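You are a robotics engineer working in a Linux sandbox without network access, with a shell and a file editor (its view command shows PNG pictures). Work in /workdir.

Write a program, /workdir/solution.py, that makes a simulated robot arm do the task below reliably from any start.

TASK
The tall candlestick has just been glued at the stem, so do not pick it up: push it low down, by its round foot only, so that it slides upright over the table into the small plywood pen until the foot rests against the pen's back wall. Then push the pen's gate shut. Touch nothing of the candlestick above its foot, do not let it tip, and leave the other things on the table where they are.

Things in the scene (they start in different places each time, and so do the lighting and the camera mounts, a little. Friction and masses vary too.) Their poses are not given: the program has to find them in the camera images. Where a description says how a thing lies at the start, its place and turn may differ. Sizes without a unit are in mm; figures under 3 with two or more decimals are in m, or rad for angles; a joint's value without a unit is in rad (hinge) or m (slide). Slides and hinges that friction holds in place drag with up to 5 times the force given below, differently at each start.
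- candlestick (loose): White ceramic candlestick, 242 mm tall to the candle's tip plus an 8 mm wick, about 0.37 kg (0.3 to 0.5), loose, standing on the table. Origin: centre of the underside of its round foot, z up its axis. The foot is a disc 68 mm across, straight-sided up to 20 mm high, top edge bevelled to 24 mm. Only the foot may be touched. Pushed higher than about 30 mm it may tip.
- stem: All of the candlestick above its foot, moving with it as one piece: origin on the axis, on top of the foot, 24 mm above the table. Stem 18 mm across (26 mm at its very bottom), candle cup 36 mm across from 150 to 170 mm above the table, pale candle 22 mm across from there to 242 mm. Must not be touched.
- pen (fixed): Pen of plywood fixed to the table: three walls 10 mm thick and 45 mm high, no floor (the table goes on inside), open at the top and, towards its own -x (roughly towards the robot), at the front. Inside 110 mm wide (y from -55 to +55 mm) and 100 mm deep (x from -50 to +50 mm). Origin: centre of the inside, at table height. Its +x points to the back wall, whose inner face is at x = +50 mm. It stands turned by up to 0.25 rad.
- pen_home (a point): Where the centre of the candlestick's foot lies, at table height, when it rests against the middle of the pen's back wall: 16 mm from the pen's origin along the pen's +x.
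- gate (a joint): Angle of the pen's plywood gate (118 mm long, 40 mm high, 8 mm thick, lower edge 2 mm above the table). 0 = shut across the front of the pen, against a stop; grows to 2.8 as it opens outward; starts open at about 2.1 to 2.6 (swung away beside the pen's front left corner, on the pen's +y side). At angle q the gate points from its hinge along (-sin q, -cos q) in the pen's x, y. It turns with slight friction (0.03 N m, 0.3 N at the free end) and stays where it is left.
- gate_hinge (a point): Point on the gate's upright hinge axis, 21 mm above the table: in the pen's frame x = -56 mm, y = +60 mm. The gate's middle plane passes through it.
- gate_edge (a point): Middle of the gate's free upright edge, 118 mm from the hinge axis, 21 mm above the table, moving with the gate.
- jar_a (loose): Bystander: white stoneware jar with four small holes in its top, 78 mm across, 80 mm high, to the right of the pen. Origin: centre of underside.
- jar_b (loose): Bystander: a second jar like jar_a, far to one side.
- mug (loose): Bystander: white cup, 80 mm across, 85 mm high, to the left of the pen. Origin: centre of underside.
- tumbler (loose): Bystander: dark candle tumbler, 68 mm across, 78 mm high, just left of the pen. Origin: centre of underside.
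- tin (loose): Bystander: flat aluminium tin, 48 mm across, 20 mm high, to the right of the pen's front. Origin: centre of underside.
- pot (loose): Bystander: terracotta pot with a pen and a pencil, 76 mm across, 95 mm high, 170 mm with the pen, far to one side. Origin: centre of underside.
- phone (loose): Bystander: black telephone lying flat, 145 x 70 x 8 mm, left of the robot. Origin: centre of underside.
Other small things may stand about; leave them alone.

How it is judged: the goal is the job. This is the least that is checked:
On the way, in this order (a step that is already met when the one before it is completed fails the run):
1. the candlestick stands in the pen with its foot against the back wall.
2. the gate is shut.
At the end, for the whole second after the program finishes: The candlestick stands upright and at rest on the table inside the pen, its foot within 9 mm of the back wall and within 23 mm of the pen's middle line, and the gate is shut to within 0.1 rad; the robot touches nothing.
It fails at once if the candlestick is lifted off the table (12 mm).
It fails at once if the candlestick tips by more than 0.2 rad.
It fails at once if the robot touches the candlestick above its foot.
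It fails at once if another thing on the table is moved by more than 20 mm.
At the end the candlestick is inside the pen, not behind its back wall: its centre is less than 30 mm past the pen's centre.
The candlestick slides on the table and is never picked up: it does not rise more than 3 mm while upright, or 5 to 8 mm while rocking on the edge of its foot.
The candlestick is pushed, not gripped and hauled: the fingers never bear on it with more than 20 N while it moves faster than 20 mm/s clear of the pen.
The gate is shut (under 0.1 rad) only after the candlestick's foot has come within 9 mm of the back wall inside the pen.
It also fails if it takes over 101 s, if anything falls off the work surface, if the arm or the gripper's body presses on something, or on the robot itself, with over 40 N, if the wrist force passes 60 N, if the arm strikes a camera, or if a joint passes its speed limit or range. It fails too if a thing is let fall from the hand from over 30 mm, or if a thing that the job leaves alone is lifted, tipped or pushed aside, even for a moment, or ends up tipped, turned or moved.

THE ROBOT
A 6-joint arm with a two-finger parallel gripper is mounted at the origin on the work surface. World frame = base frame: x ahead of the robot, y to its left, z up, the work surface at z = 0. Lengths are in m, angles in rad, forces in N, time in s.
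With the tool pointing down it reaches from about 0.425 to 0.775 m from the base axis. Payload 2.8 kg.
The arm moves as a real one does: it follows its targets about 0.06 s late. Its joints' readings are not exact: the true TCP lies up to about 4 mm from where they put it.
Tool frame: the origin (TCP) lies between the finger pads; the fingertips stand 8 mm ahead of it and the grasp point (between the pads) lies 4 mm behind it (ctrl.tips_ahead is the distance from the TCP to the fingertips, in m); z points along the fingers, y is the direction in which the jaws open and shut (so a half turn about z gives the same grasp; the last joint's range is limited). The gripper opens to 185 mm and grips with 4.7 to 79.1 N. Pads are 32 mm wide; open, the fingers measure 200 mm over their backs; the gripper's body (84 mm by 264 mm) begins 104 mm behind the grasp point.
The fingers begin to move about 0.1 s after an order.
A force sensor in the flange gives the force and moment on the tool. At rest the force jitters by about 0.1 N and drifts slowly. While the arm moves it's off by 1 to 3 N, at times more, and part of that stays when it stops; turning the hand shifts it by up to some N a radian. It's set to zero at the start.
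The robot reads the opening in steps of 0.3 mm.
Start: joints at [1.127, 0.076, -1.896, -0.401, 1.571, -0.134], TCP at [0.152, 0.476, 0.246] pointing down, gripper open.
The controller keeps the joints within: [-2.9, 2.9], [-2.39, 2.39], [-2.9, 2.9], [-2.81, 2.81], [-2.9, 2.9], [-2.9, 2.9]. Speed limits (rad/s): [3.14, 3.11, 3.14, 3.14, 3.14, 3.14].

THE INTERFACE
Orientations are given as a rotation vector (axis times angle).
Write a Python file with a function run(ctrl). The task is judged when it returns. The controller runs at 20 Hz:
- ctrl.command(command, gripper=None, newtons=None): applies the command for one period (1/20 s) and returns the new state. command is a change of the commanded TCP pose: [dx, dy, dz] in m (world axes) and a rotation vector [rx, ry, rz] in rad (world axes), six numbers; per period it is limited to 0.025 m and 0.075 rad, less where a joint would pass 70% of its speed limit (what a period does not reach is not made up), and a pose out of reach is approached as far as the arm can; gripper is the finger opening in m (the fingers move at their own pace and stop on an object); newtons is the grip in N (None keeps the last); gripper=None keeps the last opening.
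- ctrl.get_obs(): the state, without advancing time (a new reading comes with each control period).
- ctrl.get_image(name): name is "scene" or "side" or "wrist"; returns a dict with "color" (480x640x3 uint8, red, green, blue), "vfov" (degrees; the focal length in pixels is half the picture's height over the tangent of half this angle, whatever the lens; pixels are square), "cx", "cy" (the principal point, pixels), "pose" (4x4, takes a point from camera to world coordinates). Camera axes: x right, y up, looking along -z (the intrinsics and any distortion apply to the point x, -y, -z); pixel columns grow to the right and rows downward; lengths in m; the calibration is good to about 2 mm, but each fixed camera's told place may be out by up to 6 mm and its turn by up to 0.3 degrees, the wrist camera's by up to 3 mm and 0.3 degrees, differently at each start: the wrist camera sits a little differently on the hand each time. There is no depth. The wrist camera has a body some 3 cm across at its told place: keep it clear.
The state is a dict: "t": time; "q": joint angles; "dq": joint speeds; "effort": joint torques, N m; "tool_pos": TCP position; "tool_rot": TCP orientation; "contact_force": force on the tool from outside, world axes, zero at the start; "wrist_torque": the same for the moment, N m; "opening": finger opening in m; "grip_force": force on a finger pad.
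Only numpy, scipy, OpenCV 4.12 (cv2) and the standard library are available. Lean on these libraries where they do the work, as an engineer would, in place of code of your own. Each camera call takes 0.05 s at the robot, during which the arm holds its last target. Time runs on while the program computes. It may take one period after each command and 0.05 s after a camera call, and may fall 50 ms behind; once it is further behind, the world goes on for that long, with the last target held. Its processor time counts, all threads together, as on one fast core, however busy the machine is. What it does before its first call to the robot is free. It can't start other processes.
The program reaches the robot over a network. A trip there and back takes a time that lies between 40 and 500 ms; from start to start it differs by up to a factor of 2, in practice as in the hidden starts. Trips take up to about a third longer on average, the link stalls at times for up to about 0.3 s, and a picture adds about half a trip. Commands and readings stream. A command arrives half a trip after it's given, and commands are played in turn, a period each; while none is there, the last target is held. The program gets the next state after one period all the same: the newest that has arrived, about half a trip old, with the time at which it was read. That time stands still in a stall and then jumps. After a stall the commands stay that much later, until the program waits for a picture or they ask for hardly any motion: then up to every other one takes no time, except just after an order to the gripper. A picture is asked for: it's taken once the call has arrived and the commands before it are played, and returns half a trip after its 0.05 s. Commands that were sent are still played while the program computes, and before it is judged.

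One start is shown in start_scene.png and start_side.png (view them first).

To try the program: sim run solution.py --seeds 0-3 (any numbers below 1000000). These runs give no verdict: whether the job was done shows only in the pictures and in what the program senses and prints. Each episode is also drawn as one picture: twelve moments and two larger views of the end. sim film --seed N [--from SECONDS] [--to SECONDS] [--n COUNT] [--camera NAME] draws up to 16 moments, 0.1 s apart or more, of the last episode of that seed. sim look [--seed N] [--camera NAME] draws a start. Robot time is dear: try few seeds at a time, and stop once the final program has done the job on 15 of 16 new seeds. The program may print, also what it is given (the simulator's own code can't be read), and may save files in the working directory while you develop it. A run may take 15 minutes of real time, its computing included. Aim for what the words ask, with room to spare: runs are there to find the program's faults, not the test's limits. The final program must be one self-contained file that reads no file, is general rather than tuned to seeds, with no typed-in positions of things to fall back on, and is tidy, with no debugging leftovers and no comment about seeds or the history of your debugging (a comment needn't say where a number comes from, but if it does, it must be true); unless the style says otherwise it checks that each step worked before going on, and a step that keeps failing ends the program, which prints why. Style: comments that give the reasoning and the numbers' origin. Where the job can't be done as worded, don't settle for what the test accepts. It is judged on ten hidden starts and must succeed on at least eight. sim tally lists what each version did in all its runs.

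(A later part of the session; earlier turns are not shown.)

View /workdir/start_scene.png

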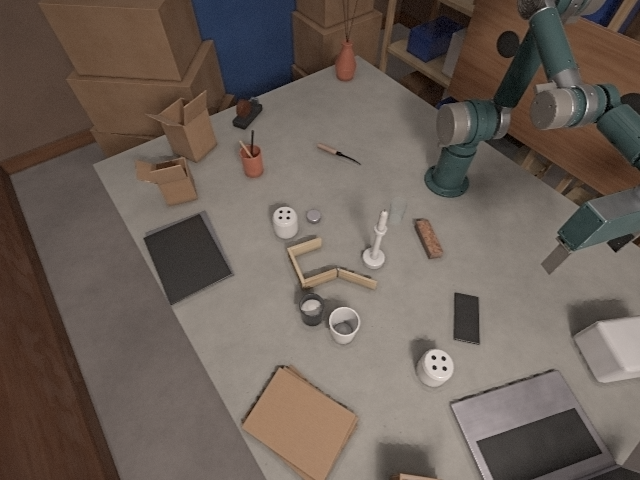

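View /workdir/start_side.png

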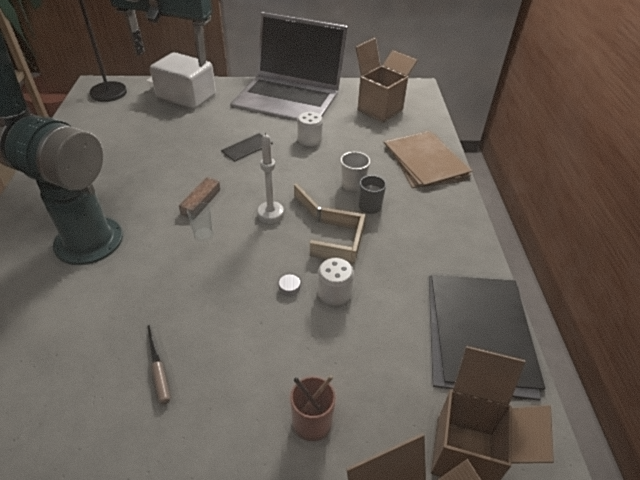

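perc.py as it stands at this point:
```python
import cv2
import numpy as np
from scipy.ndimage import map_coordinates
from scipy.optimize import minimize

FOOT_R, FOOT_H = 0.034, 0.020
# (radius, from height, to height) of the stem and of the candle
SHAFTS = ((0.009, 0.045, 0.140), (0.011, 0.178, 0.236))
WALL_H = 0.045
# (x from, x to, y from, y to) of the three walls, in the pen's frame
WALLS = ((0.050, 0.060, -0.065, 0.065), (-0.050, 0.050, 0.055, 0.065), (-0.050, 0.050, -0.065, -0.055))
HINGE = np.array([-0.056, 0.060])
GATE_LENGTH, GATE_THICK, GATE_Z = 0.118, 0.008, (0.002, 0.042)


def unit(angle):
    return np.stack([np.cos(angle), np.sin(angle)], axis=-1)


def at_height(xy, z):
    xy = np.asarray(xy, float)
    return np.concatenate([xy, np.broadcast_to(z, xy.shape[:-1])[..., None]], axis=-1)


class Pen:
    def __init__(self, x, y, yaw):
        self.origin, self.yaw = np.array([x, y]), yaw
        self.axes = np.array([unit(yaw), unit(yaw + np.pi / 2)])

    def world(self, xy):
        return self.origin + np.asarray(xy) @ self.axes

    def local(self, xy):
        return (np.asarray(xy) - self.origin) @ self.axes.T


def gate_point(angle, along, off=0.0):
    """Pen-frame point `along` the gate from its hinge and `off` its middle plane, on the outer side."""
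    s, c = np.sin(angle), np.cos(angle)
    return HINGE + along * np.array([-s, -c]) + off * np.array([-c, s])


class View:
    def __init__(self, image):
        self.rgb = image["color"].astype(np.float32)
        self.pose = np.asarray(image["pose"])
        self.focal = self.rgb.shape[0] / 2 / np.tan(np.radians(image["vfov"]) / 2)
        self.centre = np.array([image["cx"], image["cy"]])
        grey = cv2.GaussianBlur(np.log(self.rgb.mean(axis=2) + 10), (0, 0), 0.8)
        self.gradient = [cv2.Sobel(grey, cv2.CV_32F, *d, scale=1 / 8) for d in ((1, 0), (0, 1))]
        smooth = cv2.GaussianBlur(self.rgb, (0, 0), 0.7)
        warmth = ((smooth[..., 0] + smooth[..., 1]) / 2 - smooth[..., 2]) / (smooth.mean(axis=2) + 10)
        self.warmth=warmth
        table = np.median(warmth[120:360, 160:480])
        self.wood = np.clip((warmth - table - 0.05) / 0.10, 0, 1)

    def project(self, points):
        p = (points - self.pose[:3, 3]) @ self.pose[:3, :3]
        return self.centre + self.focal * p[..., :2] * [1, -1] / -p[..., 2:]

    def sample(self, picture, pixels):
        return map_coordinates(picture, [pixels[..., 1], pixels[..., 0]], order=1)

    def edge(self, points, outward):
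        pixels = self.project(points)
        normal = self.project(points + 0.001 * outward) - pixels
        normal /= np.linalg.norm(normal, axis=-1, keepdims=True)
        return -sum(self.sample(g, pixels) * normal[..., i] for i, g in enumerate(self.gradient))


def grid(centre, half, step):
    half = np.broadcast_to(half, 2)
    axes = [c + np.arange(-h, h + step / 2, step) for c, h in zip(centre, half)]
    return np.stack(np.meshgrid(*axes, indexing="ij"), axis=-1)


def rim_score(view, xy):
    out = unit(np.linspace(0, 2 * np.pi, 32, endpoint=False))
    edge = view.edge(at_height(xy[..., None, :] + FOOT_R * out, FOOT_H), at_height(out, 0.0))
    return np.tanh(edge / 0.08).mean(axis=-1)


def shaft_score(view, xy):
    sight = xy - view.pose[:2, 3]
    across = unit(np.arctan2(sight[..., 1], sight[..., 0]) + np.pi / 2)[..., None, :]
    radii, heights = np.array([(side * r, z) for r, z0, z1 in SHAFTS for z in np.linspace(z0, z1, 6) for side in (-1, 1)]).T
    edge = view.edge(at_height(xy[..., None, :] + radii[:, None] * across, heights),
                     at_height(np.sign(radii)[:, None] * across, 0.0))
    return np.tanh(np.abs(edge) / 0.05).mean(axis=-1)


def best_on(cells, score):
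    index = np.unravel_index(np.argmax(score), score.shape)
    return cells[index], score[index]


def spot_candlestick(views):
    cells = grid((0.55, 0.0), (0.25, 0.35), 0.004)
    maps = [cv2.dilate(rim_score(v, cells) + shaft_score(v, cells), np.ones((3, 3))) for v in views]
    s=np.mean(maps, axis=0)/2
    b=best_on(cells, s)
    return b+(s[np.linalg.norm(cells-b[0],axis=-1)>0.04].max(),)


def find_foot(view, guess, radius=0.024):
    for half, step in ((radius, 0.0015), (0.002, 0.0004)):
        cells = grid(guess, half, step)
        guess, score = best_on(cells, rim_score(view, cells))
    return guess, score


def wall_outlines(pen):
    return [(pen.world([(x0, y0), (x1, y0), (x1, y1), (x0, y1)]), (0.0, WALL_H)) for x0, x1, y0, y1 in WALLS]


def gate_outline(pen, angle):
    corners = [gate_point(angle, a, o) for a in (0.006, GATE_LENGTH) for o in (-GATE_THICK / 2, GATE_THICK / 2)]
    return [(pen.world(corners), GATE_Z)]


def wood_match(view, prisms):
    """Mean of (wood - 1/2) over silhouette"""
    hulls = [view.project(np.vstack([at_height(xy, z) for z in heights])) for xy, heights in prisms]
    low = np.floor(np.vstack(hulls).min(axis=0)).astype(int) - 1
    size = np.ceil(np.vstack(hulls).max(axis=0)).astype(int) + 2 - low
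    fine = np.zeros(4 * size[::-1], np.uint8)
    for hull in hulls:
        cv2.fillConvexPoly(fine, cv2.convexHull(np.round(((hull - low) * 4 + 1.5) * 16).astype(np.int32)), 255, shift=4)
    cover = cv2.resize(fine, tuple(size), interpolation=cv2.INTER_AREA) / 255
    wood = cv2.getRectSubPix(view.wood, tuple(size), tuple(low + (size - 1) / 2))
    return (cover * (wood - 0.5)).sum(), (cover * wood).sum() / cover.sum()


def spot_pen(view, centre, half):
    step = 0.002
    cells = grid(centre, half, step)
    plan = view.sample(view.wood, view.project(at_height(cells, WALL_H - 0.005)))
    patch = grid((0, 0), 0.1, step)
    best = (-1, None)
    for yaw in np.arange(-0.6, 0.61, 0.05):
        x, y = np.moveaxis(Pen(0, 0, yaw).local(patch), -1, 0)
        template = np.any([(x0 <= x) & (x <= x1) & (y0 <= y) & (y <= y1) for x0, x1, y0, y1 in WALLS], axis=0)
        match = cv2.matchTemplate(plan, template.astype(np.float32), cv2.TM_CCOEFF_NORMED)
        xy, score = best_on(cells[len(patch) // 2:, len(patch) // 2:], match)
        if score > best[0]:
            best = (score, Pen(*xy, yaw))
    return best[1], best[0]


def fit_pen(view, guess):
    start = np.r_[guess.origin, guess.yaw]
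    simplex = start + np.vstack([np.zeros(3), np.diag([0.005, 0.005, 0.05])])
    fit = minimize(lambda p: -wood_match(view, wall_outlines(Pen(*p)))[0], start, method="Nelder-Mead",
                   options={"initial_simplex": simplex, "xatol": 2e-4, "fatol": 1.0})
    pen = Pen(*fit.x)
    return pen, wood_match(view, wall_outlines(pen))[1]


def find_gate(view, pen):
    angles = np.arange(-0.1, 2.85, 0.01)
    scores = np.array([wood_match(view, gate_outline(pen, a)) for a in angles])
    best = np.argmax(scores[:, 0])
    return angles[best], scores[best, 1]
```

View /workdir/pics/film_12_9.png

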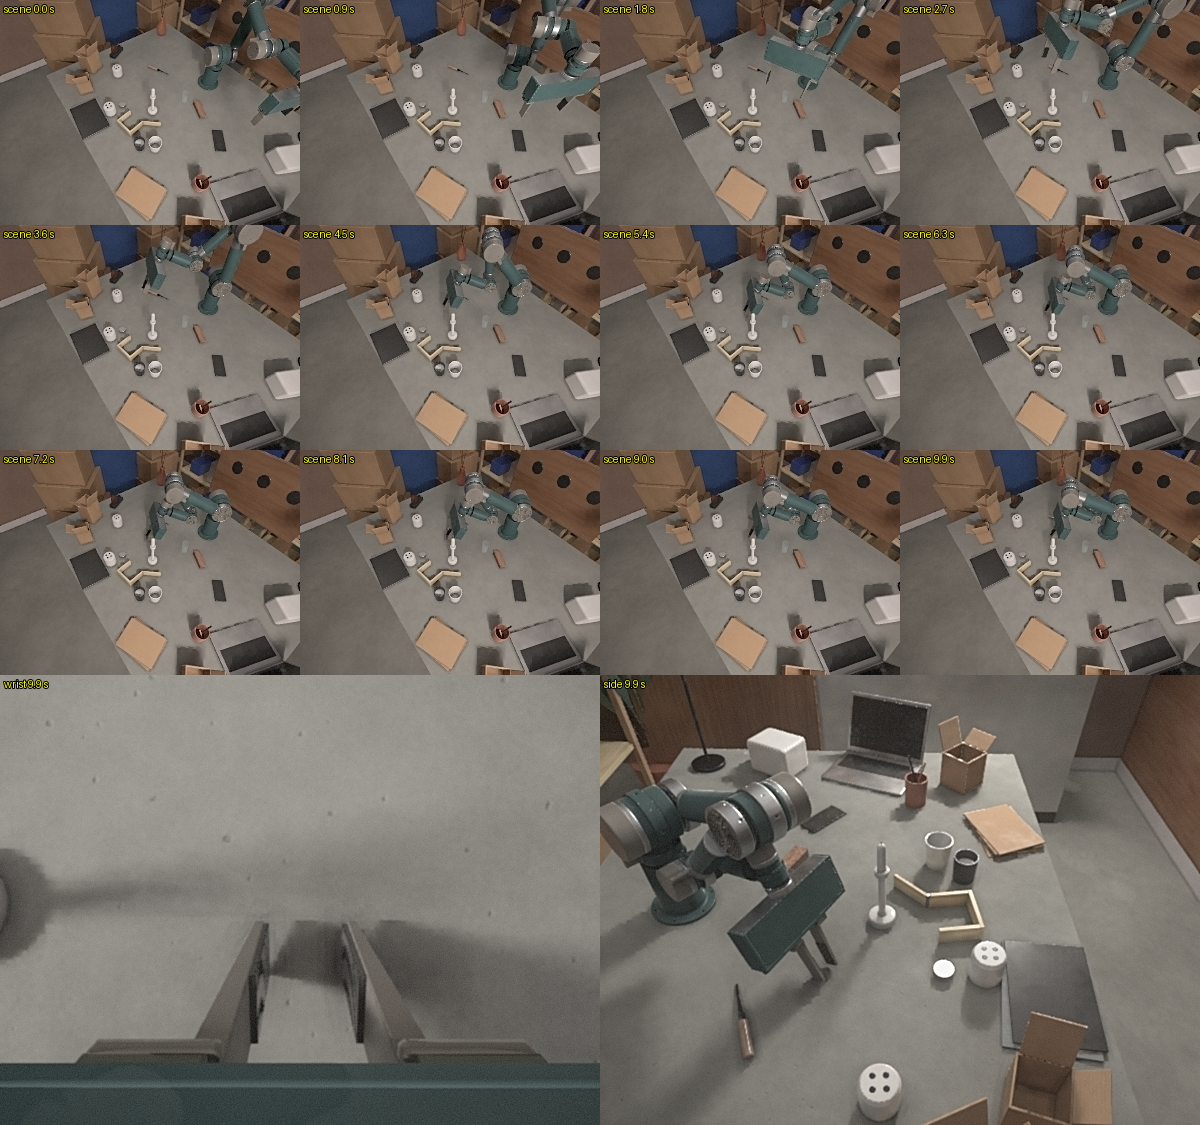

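```bash
cd /workdir; cat > ik.py <<'E'
import numpy as np
from scipy.spatial.transform import Rotation as R
np.set_printoptions(precision=2,suppress=True,linewidth=200)
h,a,b,d,e,f=0.2636,0.3639,0.2775,0.0668,0.2123,0.2716
def ik(p,rot):
    z=rot.apply([0,0,1]); w3=p-f*z
    r=np.hypot(*w3[:2]); q1=np.arctan2(w3[1],w3[0])-np.arcsin(d/r)
    zl=R.from_euler('z',-q1).apply(z); pitch=np.arctan2(zl[0],-zl[2])
    x=np.sqrt(r*r-d*d)-e*np.cos(pitch); y=w3[2]-e*np.sin(pitch)-h
    L=np.hypot(x,y); q3=-np.arccos(np.clip((L*L-a*a-b*b)/(2*a*b),-1,1))
    q2=np.arctan2(x,y)-np.arctan2(b*np.sin(-q3),a+b*np.cos(q3))
    return np.array([q1,q2,q3,np.pi/2-pitch-q2+q3]),x,y
def ori(y,t): return R.from_euler('ZY',[y,-t])*R.from_rotvec([np.pi,0,0])
if __name__=='__main__':
    print(ik(np.array([.46*np.cos(-.5),.46*np.sin(-.5),.022]),ori(-.5,.38)))
    print(ik(np.array([.425,0,.022]),ori(0,0)))
    for th in (20,26):
      for r in (.41,.43,.45,.47,.49,.51,.53,.55):
        s=''
        for ph in (-90,-75,-60,-45,-30,0,30,45,60,75,90):
            y=np.radians(ph); q,x,_=ik(np.array([r-.04*np.cos(y),-.04*np.sin(y),.016]),ori(y,np.radians(th)))
            s+=' %d:%.2f/%.2f'%(ph,-q[2],-q[3])
        print(th,r,s)
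E
python3 ik.py; sim film --seed 9 --from 9 --to 9.8 --n 2 --camera side
```

```text
(array([-0.69,  1.16, -2.68, -2.64]), np.float64(0.1553669363274038), np.float64(-0.06693254561400569))
(array([-0.16,  0.57, -2.53, -1.53]), np.float64(0.20741747640525998), np.float64(0.030000000000000027))
20 0.41  -90:2.51/1.50 -75:2.64/1.85 -60:2.76/2.28 -45:2.86/2.77 -30:2.94/3.24 0:3.03/3.78 30:3.03/3.27 45:2.91/2.56 60:2.78/1.98 75:2.63/1.57 90:2.49/1.27
20 0.43  -90:2.44/1.44 -75:2.57/1.76 -60:2.69/2.14 -45:2.79/2.56 -30:2.85/2.94 0:2.93/3.32 30:2.91/2.86 45:2.82/2.35 60:2.70/1.88 75:2.57/1.51 90:2.43/1.23
20 0.45  -90:2.37/1.38 -75:2.50/1.69 -60:2.62/2.03 -45:2.71/2.40 -30:2.78/2.73 0:2.85/3.03 30:2.82/2.62 45:2.74/2.20 60:2.63/1.80 75:2.50/1.46 90:2.36/1.19
20 0.47  -90:2.30/1.33 -75:2.43/1.62 -60:2.55/1.94 -45:2.64/2.27 -30:2.71/2.56 0:2.77/2.81 30:2.74/2.44 45:2.67/2.09 60:2.56/1.73 75:2.43/1.41 90:2.29/1.15
20 0.49  -90:2.23/1.28 -75:2.36/1.55 -60:2.48/1.86 -45:2.57/2.16 -30:2.63/2.42 0:2.70/2.63 30:2.67/2.31 45:2.59/1.99 60:2.49/1.66 75:2.36/1.36 90:2.22/1.11
20 0.51  -90:2.16/1.23 -75:2.29/1.49 -60:2.41/1.78 -45:2.50/2.06 -30:2.56/2.30 0:2.63/2.49 30:2.59/2.19 45:2.52/1.91 60:2.42/1.60 75:2.29/1.32 90:2.15/1.07
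20 0.53  -90:2.09/1.18 -75:2.22/1.44 -60:2.33/1.71 -45:2.43/1.97 -30:2.49/2.19 0:2.56/2.37 30:2.52/2.10 45:2.45/1.83 60:2.35/1.55 75:2.22/1.27 90:2.08/1.03
20 0.55  -90:2.02/1.13 -75:2.15/1.38 -60:2.26/1.64 -45:2.36/1.89 -30:2.42/2.10 0:2.49/2.26 30:2.45/2.01 45:2.38/1.76 60:2.27/1.49 75:2.15/1.23 90:2.00/0.99
26 0.41  -90:2.48/1.42 -75:2.63/1.85 -60:2.77/2.40 -45:2.86/3.00 -30:2.90/3.49 0:2.95/3.94 30:3.09/3.83 45:2.97/2.82 60:2.79/2.01 75:2.62/1.49 90:2.45/1.14
26 0.43  -90:2.41/1.37 -75:2.56/1.77 -60:2.70/2.26 -45:2.79/2.79 -30:2.83/3.23 0:2.89/3.63 30:2.95/3.23 45:2.87/2.56 60:2.72/1.91 75:2.55/1.44 90:2.38/1.11
26 0.45  -90:2.34/1.32 -75:2.50/1.70 -60:2.63/2.15 -45:2.72/2.62 -30:2.77/3.01 0:2.83/3.37 30:2.86/2.94 45:2.78/2.38 60:2.65/1.83 75:2.49/1.40 90:2.32/1.07
26 0.47  -90:2.27/1.27 -75:2.43/1.63 -60:2.56/2.05 -45:2.65/2.48 -30:2.71/2.84 0:2.77/3.15 30:2.78/2.73 45:2.71/2.25 60:2.58/1.77 75:2.42/1.36 90:2.25/1.04
26 0.49  -90:2.20/1.22 -75:2.36/1.57 -60:2.49/1.97 -45:2.58/2.36 -30:2.64/2.69 0:2.70/2.96 30:2.70/2.57 45:2.63/2.15 60:2.51/1.70 75:2.35/1.32 90:2.18/1.01
26 0.51  -90:2.13/1.17 -75:2.29/1.51 -60:2.42/1.89 -45:2.51/2.25 -30:2.57/2.56 0:2.64/2.81 30:2.63/2.44 45:2.56/2.06 60:2.44/1.65 75:2.28/1.28 90:2.11/0.97
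26 0.53  -90:2.06/1.13 -75:2.22/1.46 -60:2.35/1.81 -45:2.44/2.16 -30:2.51/2.44 0:2.57/2.67 30:2.56/2.33 45:2.49/1.98 60:2.37/1.59 75:2.22/1.24 90:2.04/0.94
26 0.55  -90:1.99/1.08 -75:2.15/1.40 -60:2.28/1.75 -45:2.38/2.07 -30:2.44/2.34 0:2.51/2.55 30:2.49/2.23 45:2.42/1.90 60:2.30/1.54 75:2.14/1.20 90:1.97/0.90
picture: /workdir/pics/part_0_9.png
```

```bash
cd /workdir; cat > probe4.py <<'E'
import pickle,time,os
def run(ctrl):
    d={n:ctrl.get_image(n) for n in ('scene','side')}
    pickle.dump([d],open('data/f%d.pkl'%int(1e6*abs(d['side']['pose'][0,3])),'wb'))
E
sim run probe4.py --seeds 11-30 | grep -c ran
python3 - <<'E'
import re
s=open('perc.py').read()
s=s.replace('''        match = cv2.matchTemplate(plan, template.astype(np.float32), cv2.TM_CCOEFF_NORMED)
''','''        template = template / template.sum() - ~template / (~template).sum()
        match = cv2.matchTemplate(plan, template.astype(np.float32), cv2.TM_CCORR)
''')
open('perc.py','w').write(s)
E
cat > t2.py <<'E'
from perc import *
import pickle,glob,time
np.set_printoptions(precision=3,suppress=True,linewidth=200)
O=[];S=[]
for f in sorted(glob.glob('data/[sf]*.pkl')):
    D=pickle.load(open(f,'rb'))
    sc,si=View(D[0]['scene']),View(D[0]['side'])
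    c,s,s2=spot_candlestick([sc,si])
    p0,ps=spot_pen(sc,c+[.15,0],0.3)
    p,q1=fit_pen(sc,p0);g=find_gate(sc,p)
    print(f[5:],c,'%.2f %.2f'%(s,s2),'pen %.2f'%ps,np.r_[p.origin,p.yaw,q1],np.array(g),'local',p.local(c),'r %.3f %.3f'%(np.linalg.norm(c),np.linalg.norm(p.origin)))
    S.append(np.r_[c,p.origin,p.yaw,g[0]])
    cells=grid((0.5,0),(0.35,0.6),0.003)[::-1,::-1]
    px=sc.project(at_height(cells,0.04)).astype(np.float32)
    O.append(cv2.remap(D[0]['scene']['color'][...,::-1].copy(),px[...,0],px[...,1],1))
np.save('starts.npy',S)
cv2.imwrite('m1.png',np.vstack([np.hstack(O[i:i+5]) for i in range(0,30,5)]))
E
python3 t2.py
```

View /workdir/m1.png

```text
20
f516062.pkl [0.512 0.17 ] 0.83 0.48 pen 0.73 [ 0.699  0.097 -0.232  0.829] [2.13  0.731] local [-0.199  0.028] r 0.539 0.706
f516922.pkl [ 0.48  -0.086] 0.88 0.44 pen 0.75 [ 0.677 -0.006 -0.092  0.817] [2.56  0.753] local [-0.189 -0.097] r 0.488 0.677
f520664.pkl [0.488 0.138] 0.81 0.48 pen 0.71 [ 0.682  0.112 -0.114  0.788] [2.33 0.73] local [-0.196  0.004] r 0.507 0.691
f521844.pkl [ 0.496 -0.03 ] 0.83 0.45 pen 0.74 [ 0.687 -0.047  0.003  0.887] [2.55  0.833] local [-0.191  0.018] r 0.497 0.689
f522247.pkl [0.472 0.202] 0.84 0.45 pen 0.71 [ 0.662  0.126 -0.208  0.804] [2.35  0.799] local [-0.201  0.035] r 0.513 0.674
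f524191.pkl [0.424 0.126] 0.84 0.48 pen 0.66 [ 0.604  0.112 -0.07   0.668] [2.21  0.701] local [-0.18   0.001] r 0.442 0.614
f526096.pkl [ 0.44  -0.014] 0.90 0.44 pen 0.66 [ 0.62  -0.051 -0.165  0.871] [2.73  0.814] local [-0.184  0.007] r 0.440 0.622
f526259.pkl [ 0.464 -0.066] 0.90 0.45 pen 0.73 [0.67  0.02  0.03  0.799] [2.34  0.788] local [-0.209 -0.08 ] r 0.469 0.671
f528896.pkl [0.496 0.022] 0.83 0.48 pen 0.60 [ 0.689  0.001 -0.064  0.646] [2.43  0.635] local [-0.194  0.009] r 0.496 0.689
f529822.pkl [0.432 0.014] 0.81 0.48 pen 0.72 [0.63  0.017 0.133 0.694] [2.46  0.659] local [-0.197  0.023] r 0.432 0.631
f532448.pkl [ 0.424 -0.058] 0.85 0.45 pen 0.73 [ 0.632 -0.003 -0.173  0.878] [2.53  0.839] local [-0.195 -0.09 ] r 0.428 0.632
f532890.pkl [ 0.464 -0.074] 0.84 0.48 pen 0.75 [ 0.667 -0.053 -0.071  0.812] [2.21  0.756] local [-0.201 -0.036] r 0.470 0.669
f534523.pkl [ 0.508 -0.066] 0.71 0.41 pen 0.72 [0.69  0.026 0.097 0.741] [2.28  0.693] local [-0.19  -0.074] r 0.512 0.690
f535610.pkl [0.512 0.05 ] 0.89 0.48 pen 0.71 [ 0.69  -0.01  -0.209  0.887] [2.3   0.802] local [-0.186  0.022] r 0.514 0.690
f541208.pkl [0.456 0.034] 0.89 0.42 pen 0.64 [ 0.647 -0.031 -0.022  0.728] [2.12  0.675] local [-0.193  0.061] r 0.457 0.648
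f541971.pkl [ 0.428 -0.018] 0.87 0.44 pen 0.70 [ 0.644  0.001 -0.097  0.734] [2.16  0.749] local [-0.213 -0.04 ] r 0.428 0.644
f544410.pkl [ 0.448 -0.054] 0.89 0.43 pen 0.65 [ 0.645 -0.008 -0.208  0.846] [2.14  0.809] local [-0.184 -0.086] r 0.451 0.645
f547671.pkl [0.424 0.078] 0.80 0.46 pen 0.77 [ 0.616  0.049 -0.016  0.858] [2.38  0.816] local [-0.193  0.026] r 0.431 0.618
f554992.pkl [0.476 0.098] 0.77 0.47 pen 0.70 [ 0.666  0.067 -0.138  0.758] [2.72  0.697] local [-0.193  0.005] r 0.486 0.670
f555235.pkl [0.46  0.054] 0.86 0.44 pen 0.73 [0.663 0.027 0.111 0.899] [2.3   0.873] local [-0.198  0.049] r 0.463 0.663
s0.pkl [ 0.472 -0.038] 0.85 0.46 pen 0.69 [ 0.667 -0.003  0.012  0.754] [2.12  0.733] local [-0.195 -0.032] r 0.474 0.667
s1.pkl [ 0.424 -0.17 ] 0.85 0.51 pen 0.68 [ 0.618 -0.133 -0.175  0.902] [2.46  0.865] local [-0.184 -0.07 ] r 0.457 0.632
s2.pkl [0.492 0.034] 0.87 0.40 pen 0.81 [0.682 0.056 0.237 0.826] [2.29  0.793] local [-0.19   0.023] r 0.493 0.684
s3.pkl [ 0.472 -0.018] 0.89 0.44 pen 0.68 [ 0.666 -0.081 -0.221  0.87 ] [2.37  0.755] local [-0.203  0.019] r 0.472 0.671
s4.pkl [ 0.432 -0.062] 0.85 0.42 pen 0.66 [ 0.628 -0.041 -0.061  0.843] [2.18  0.765] local [-0.195 -0.033] r 0.436 0.630
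s5.pkl [ 0.424 -0.082] 0.78 0.43 pen 0.77 [ 0.613 -0.095 -0.05   0.855] [2.62  0.784] local [-0.189  0.003] r 0.432 0.620
s6.pkl [0.46  0.042] 0.82 0.45 pen 0.75 [ 0.656  0.117 -0.145  0.819] [2.24  0.771] local [-0.184 -0.103] r 0.462 0.667
s7.pkl [0.472 0.05 ] 0.84 0.40 pen 0.62 [0.664 0.112 0.139 0.603] [2.55  0.693] local [-0.198 -0.035] r 0.475 0.673
s8.pkl [ 0.488 -0.042] 0.87 0.44 pen 0.66 [ 0.695 -0.079 -0.162  0.777] [2.36  0.724] local [-0.21   0.003] r 0.490 0.699
s9.pkl [ 0.512 -0.042] 0.86 0.42 pen 0.69 [ 0.691 -0.042  0.212  0.872] [2.57  0.802] local [-0.174  0.038] r 0.514 0.692
```

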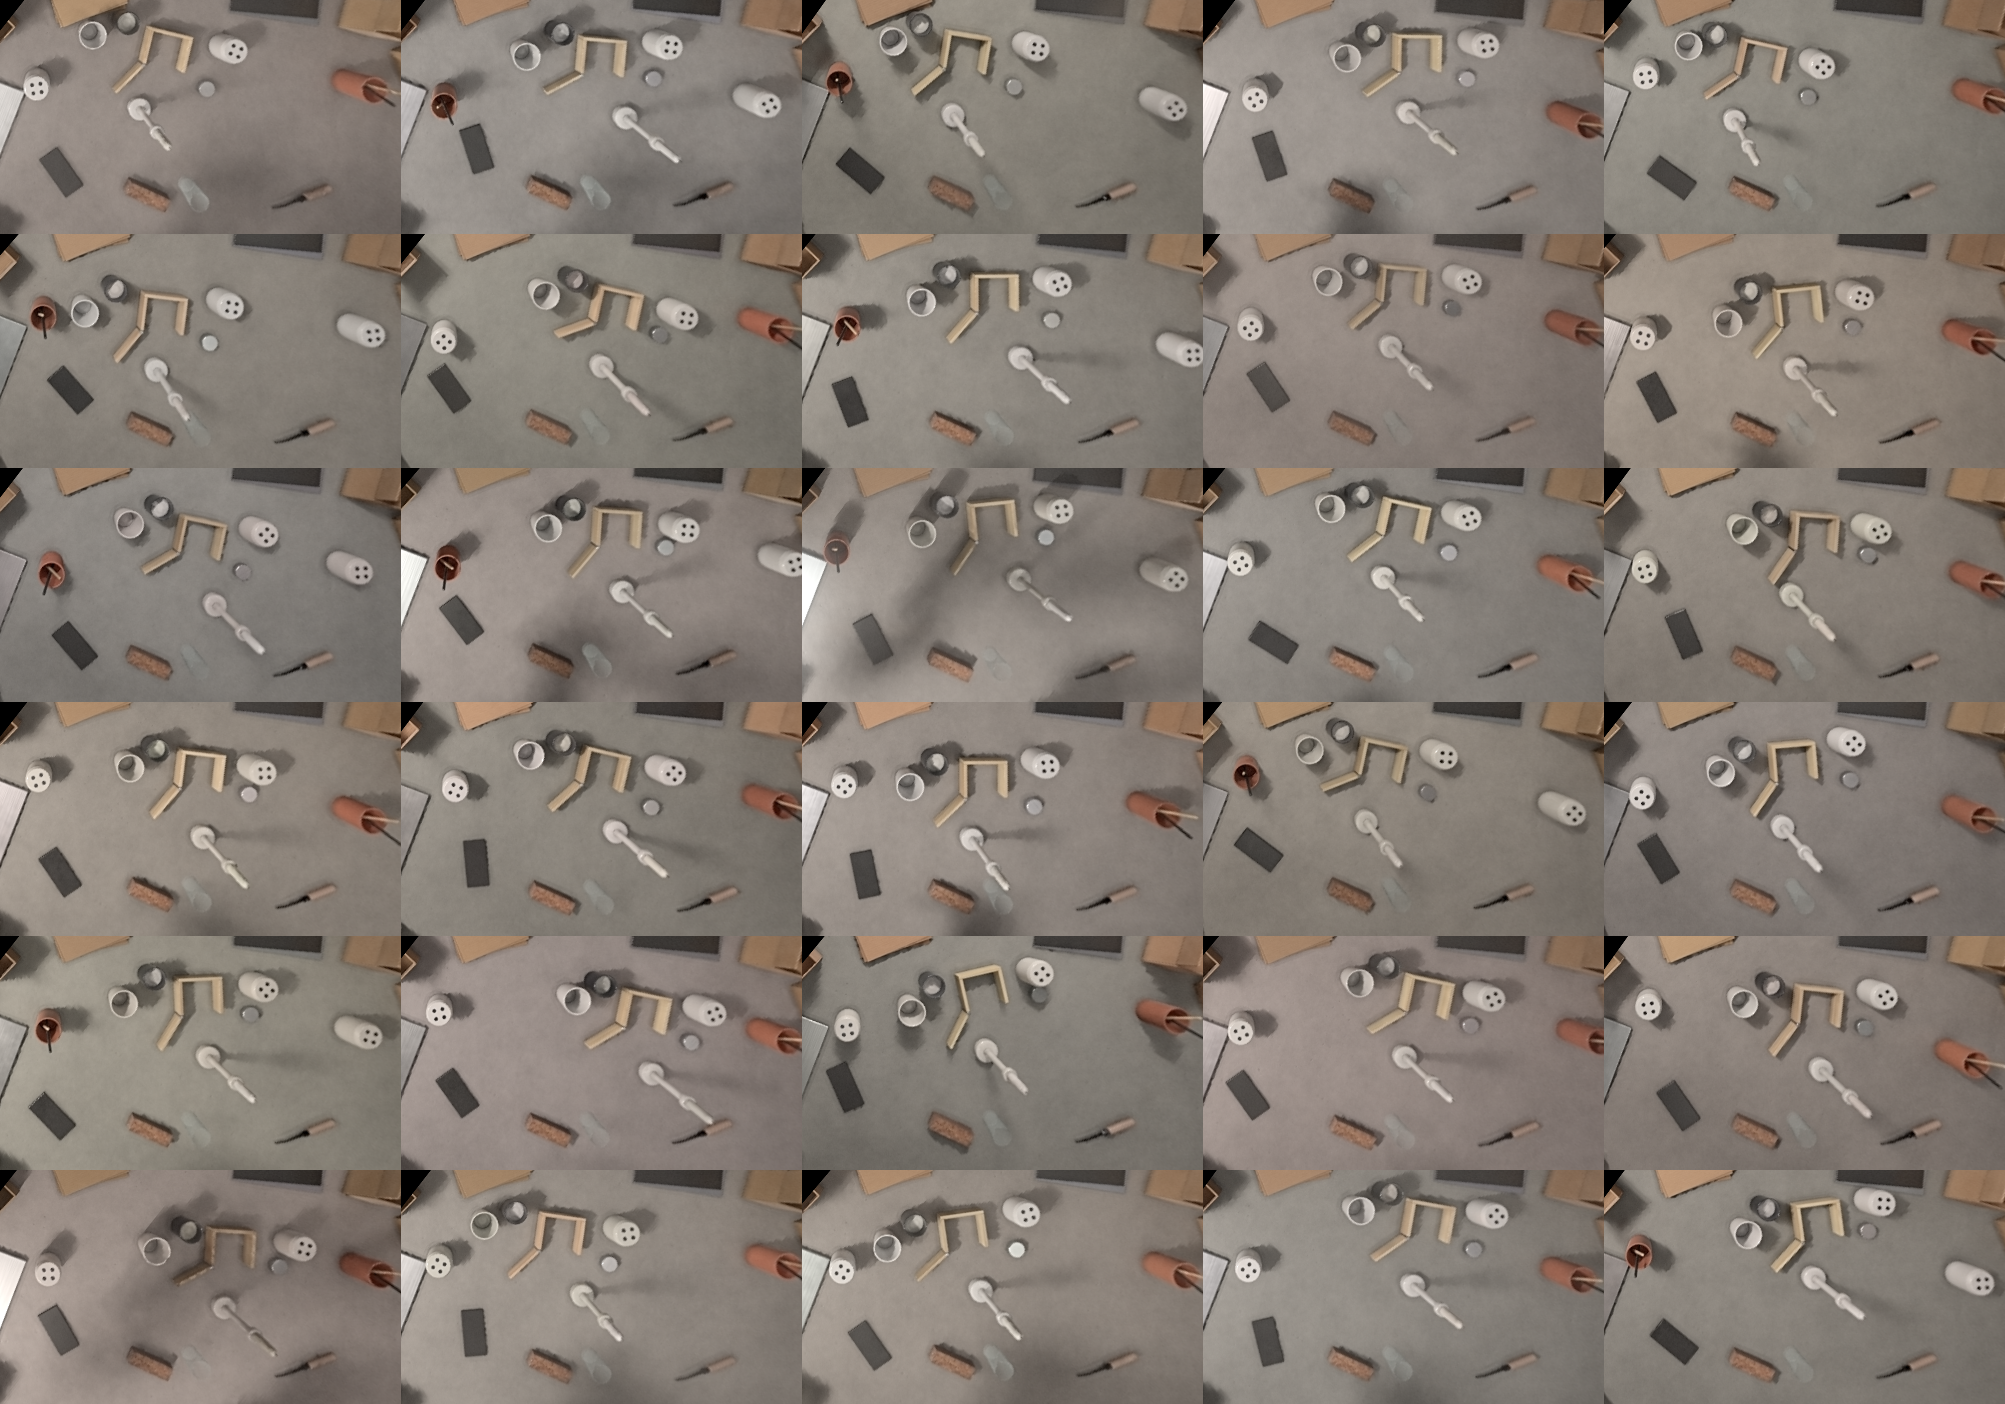

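```bash
cd /workdir; cat > t3.py <<'E'
from ik import *
for s in (1,-1):
  for back in (.036,.056):
    out=[]
    for r in np.arange(.41,.62,.02):
        for ph in range(100,-1,-1):
            y=s*np.radians(ph); q,x,_=ik(np.array([r-back*np.cos(y),-back*np.sin(y),.016]),ori(y,.45))
            if q[2]<-2.62 or q[3]<-2.45: break
        out.append((round(r,2).item(),ph+1))
    print(s,back,out)
E
python3 t3.py
python3 -c "
import cv2,numpy as np,pickle
D=pickle.load(open('data/p1.pkl','rb'))
def cr(im,u,v):
  c=im[v-50:v+50,u-50:u+50,::-1].astype(float); c=(c-np.median(c))*3+128
  return cv2.resize(np.clip(c,0,255).astype('u1'),None,fx=6,fy=6,interpolation=cv2.INTER_CUBIC)
cv2.imwrite('m1.png',np.hstack([cr(D['im'][1]['wrist']['color'],470,300),cr(D['im'][0]['side']['color'],200,225),cr(D['im'][0]['scene']['color'],395,200)]))"
```

View /workdir/m1.png

```text
1 0.036 [(0.41, 76), (0.43, 70), (0.45, 63), (0.47, 56), (0.49, 46), (0.51, 29), (0.53, 22), (0.55, 13), (0.57, 1), (0.59, 1), (0.61, 1)]
1 0.056 [(0.41, 74), (0.43, 69), (0.45, 64), (0.47, 58), (0.49, 50), (0.51, 41), (0.53, 27), (0.55, 21), (0.57, 12), (0.59, 1), (0.61, 1)]
-1 0.036 [(0.41, 77), (0.43, 69), (0.45, 61), (0.47, 50), (0.49, 41), (0.51, 35), (0.53, 28), (0.55, 19), (0.57, 1), (0.59, 1), (0.61, 1)]
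-1 0.056 [(0.41, 76), (0.43, 70), (0.45, 63), (0.47, 54), (0.49, 44), (0.51, 38), (0.53, 33), (0.55, 26), (0.57, 18), (0.59, 1), (0.61, 1)]
```

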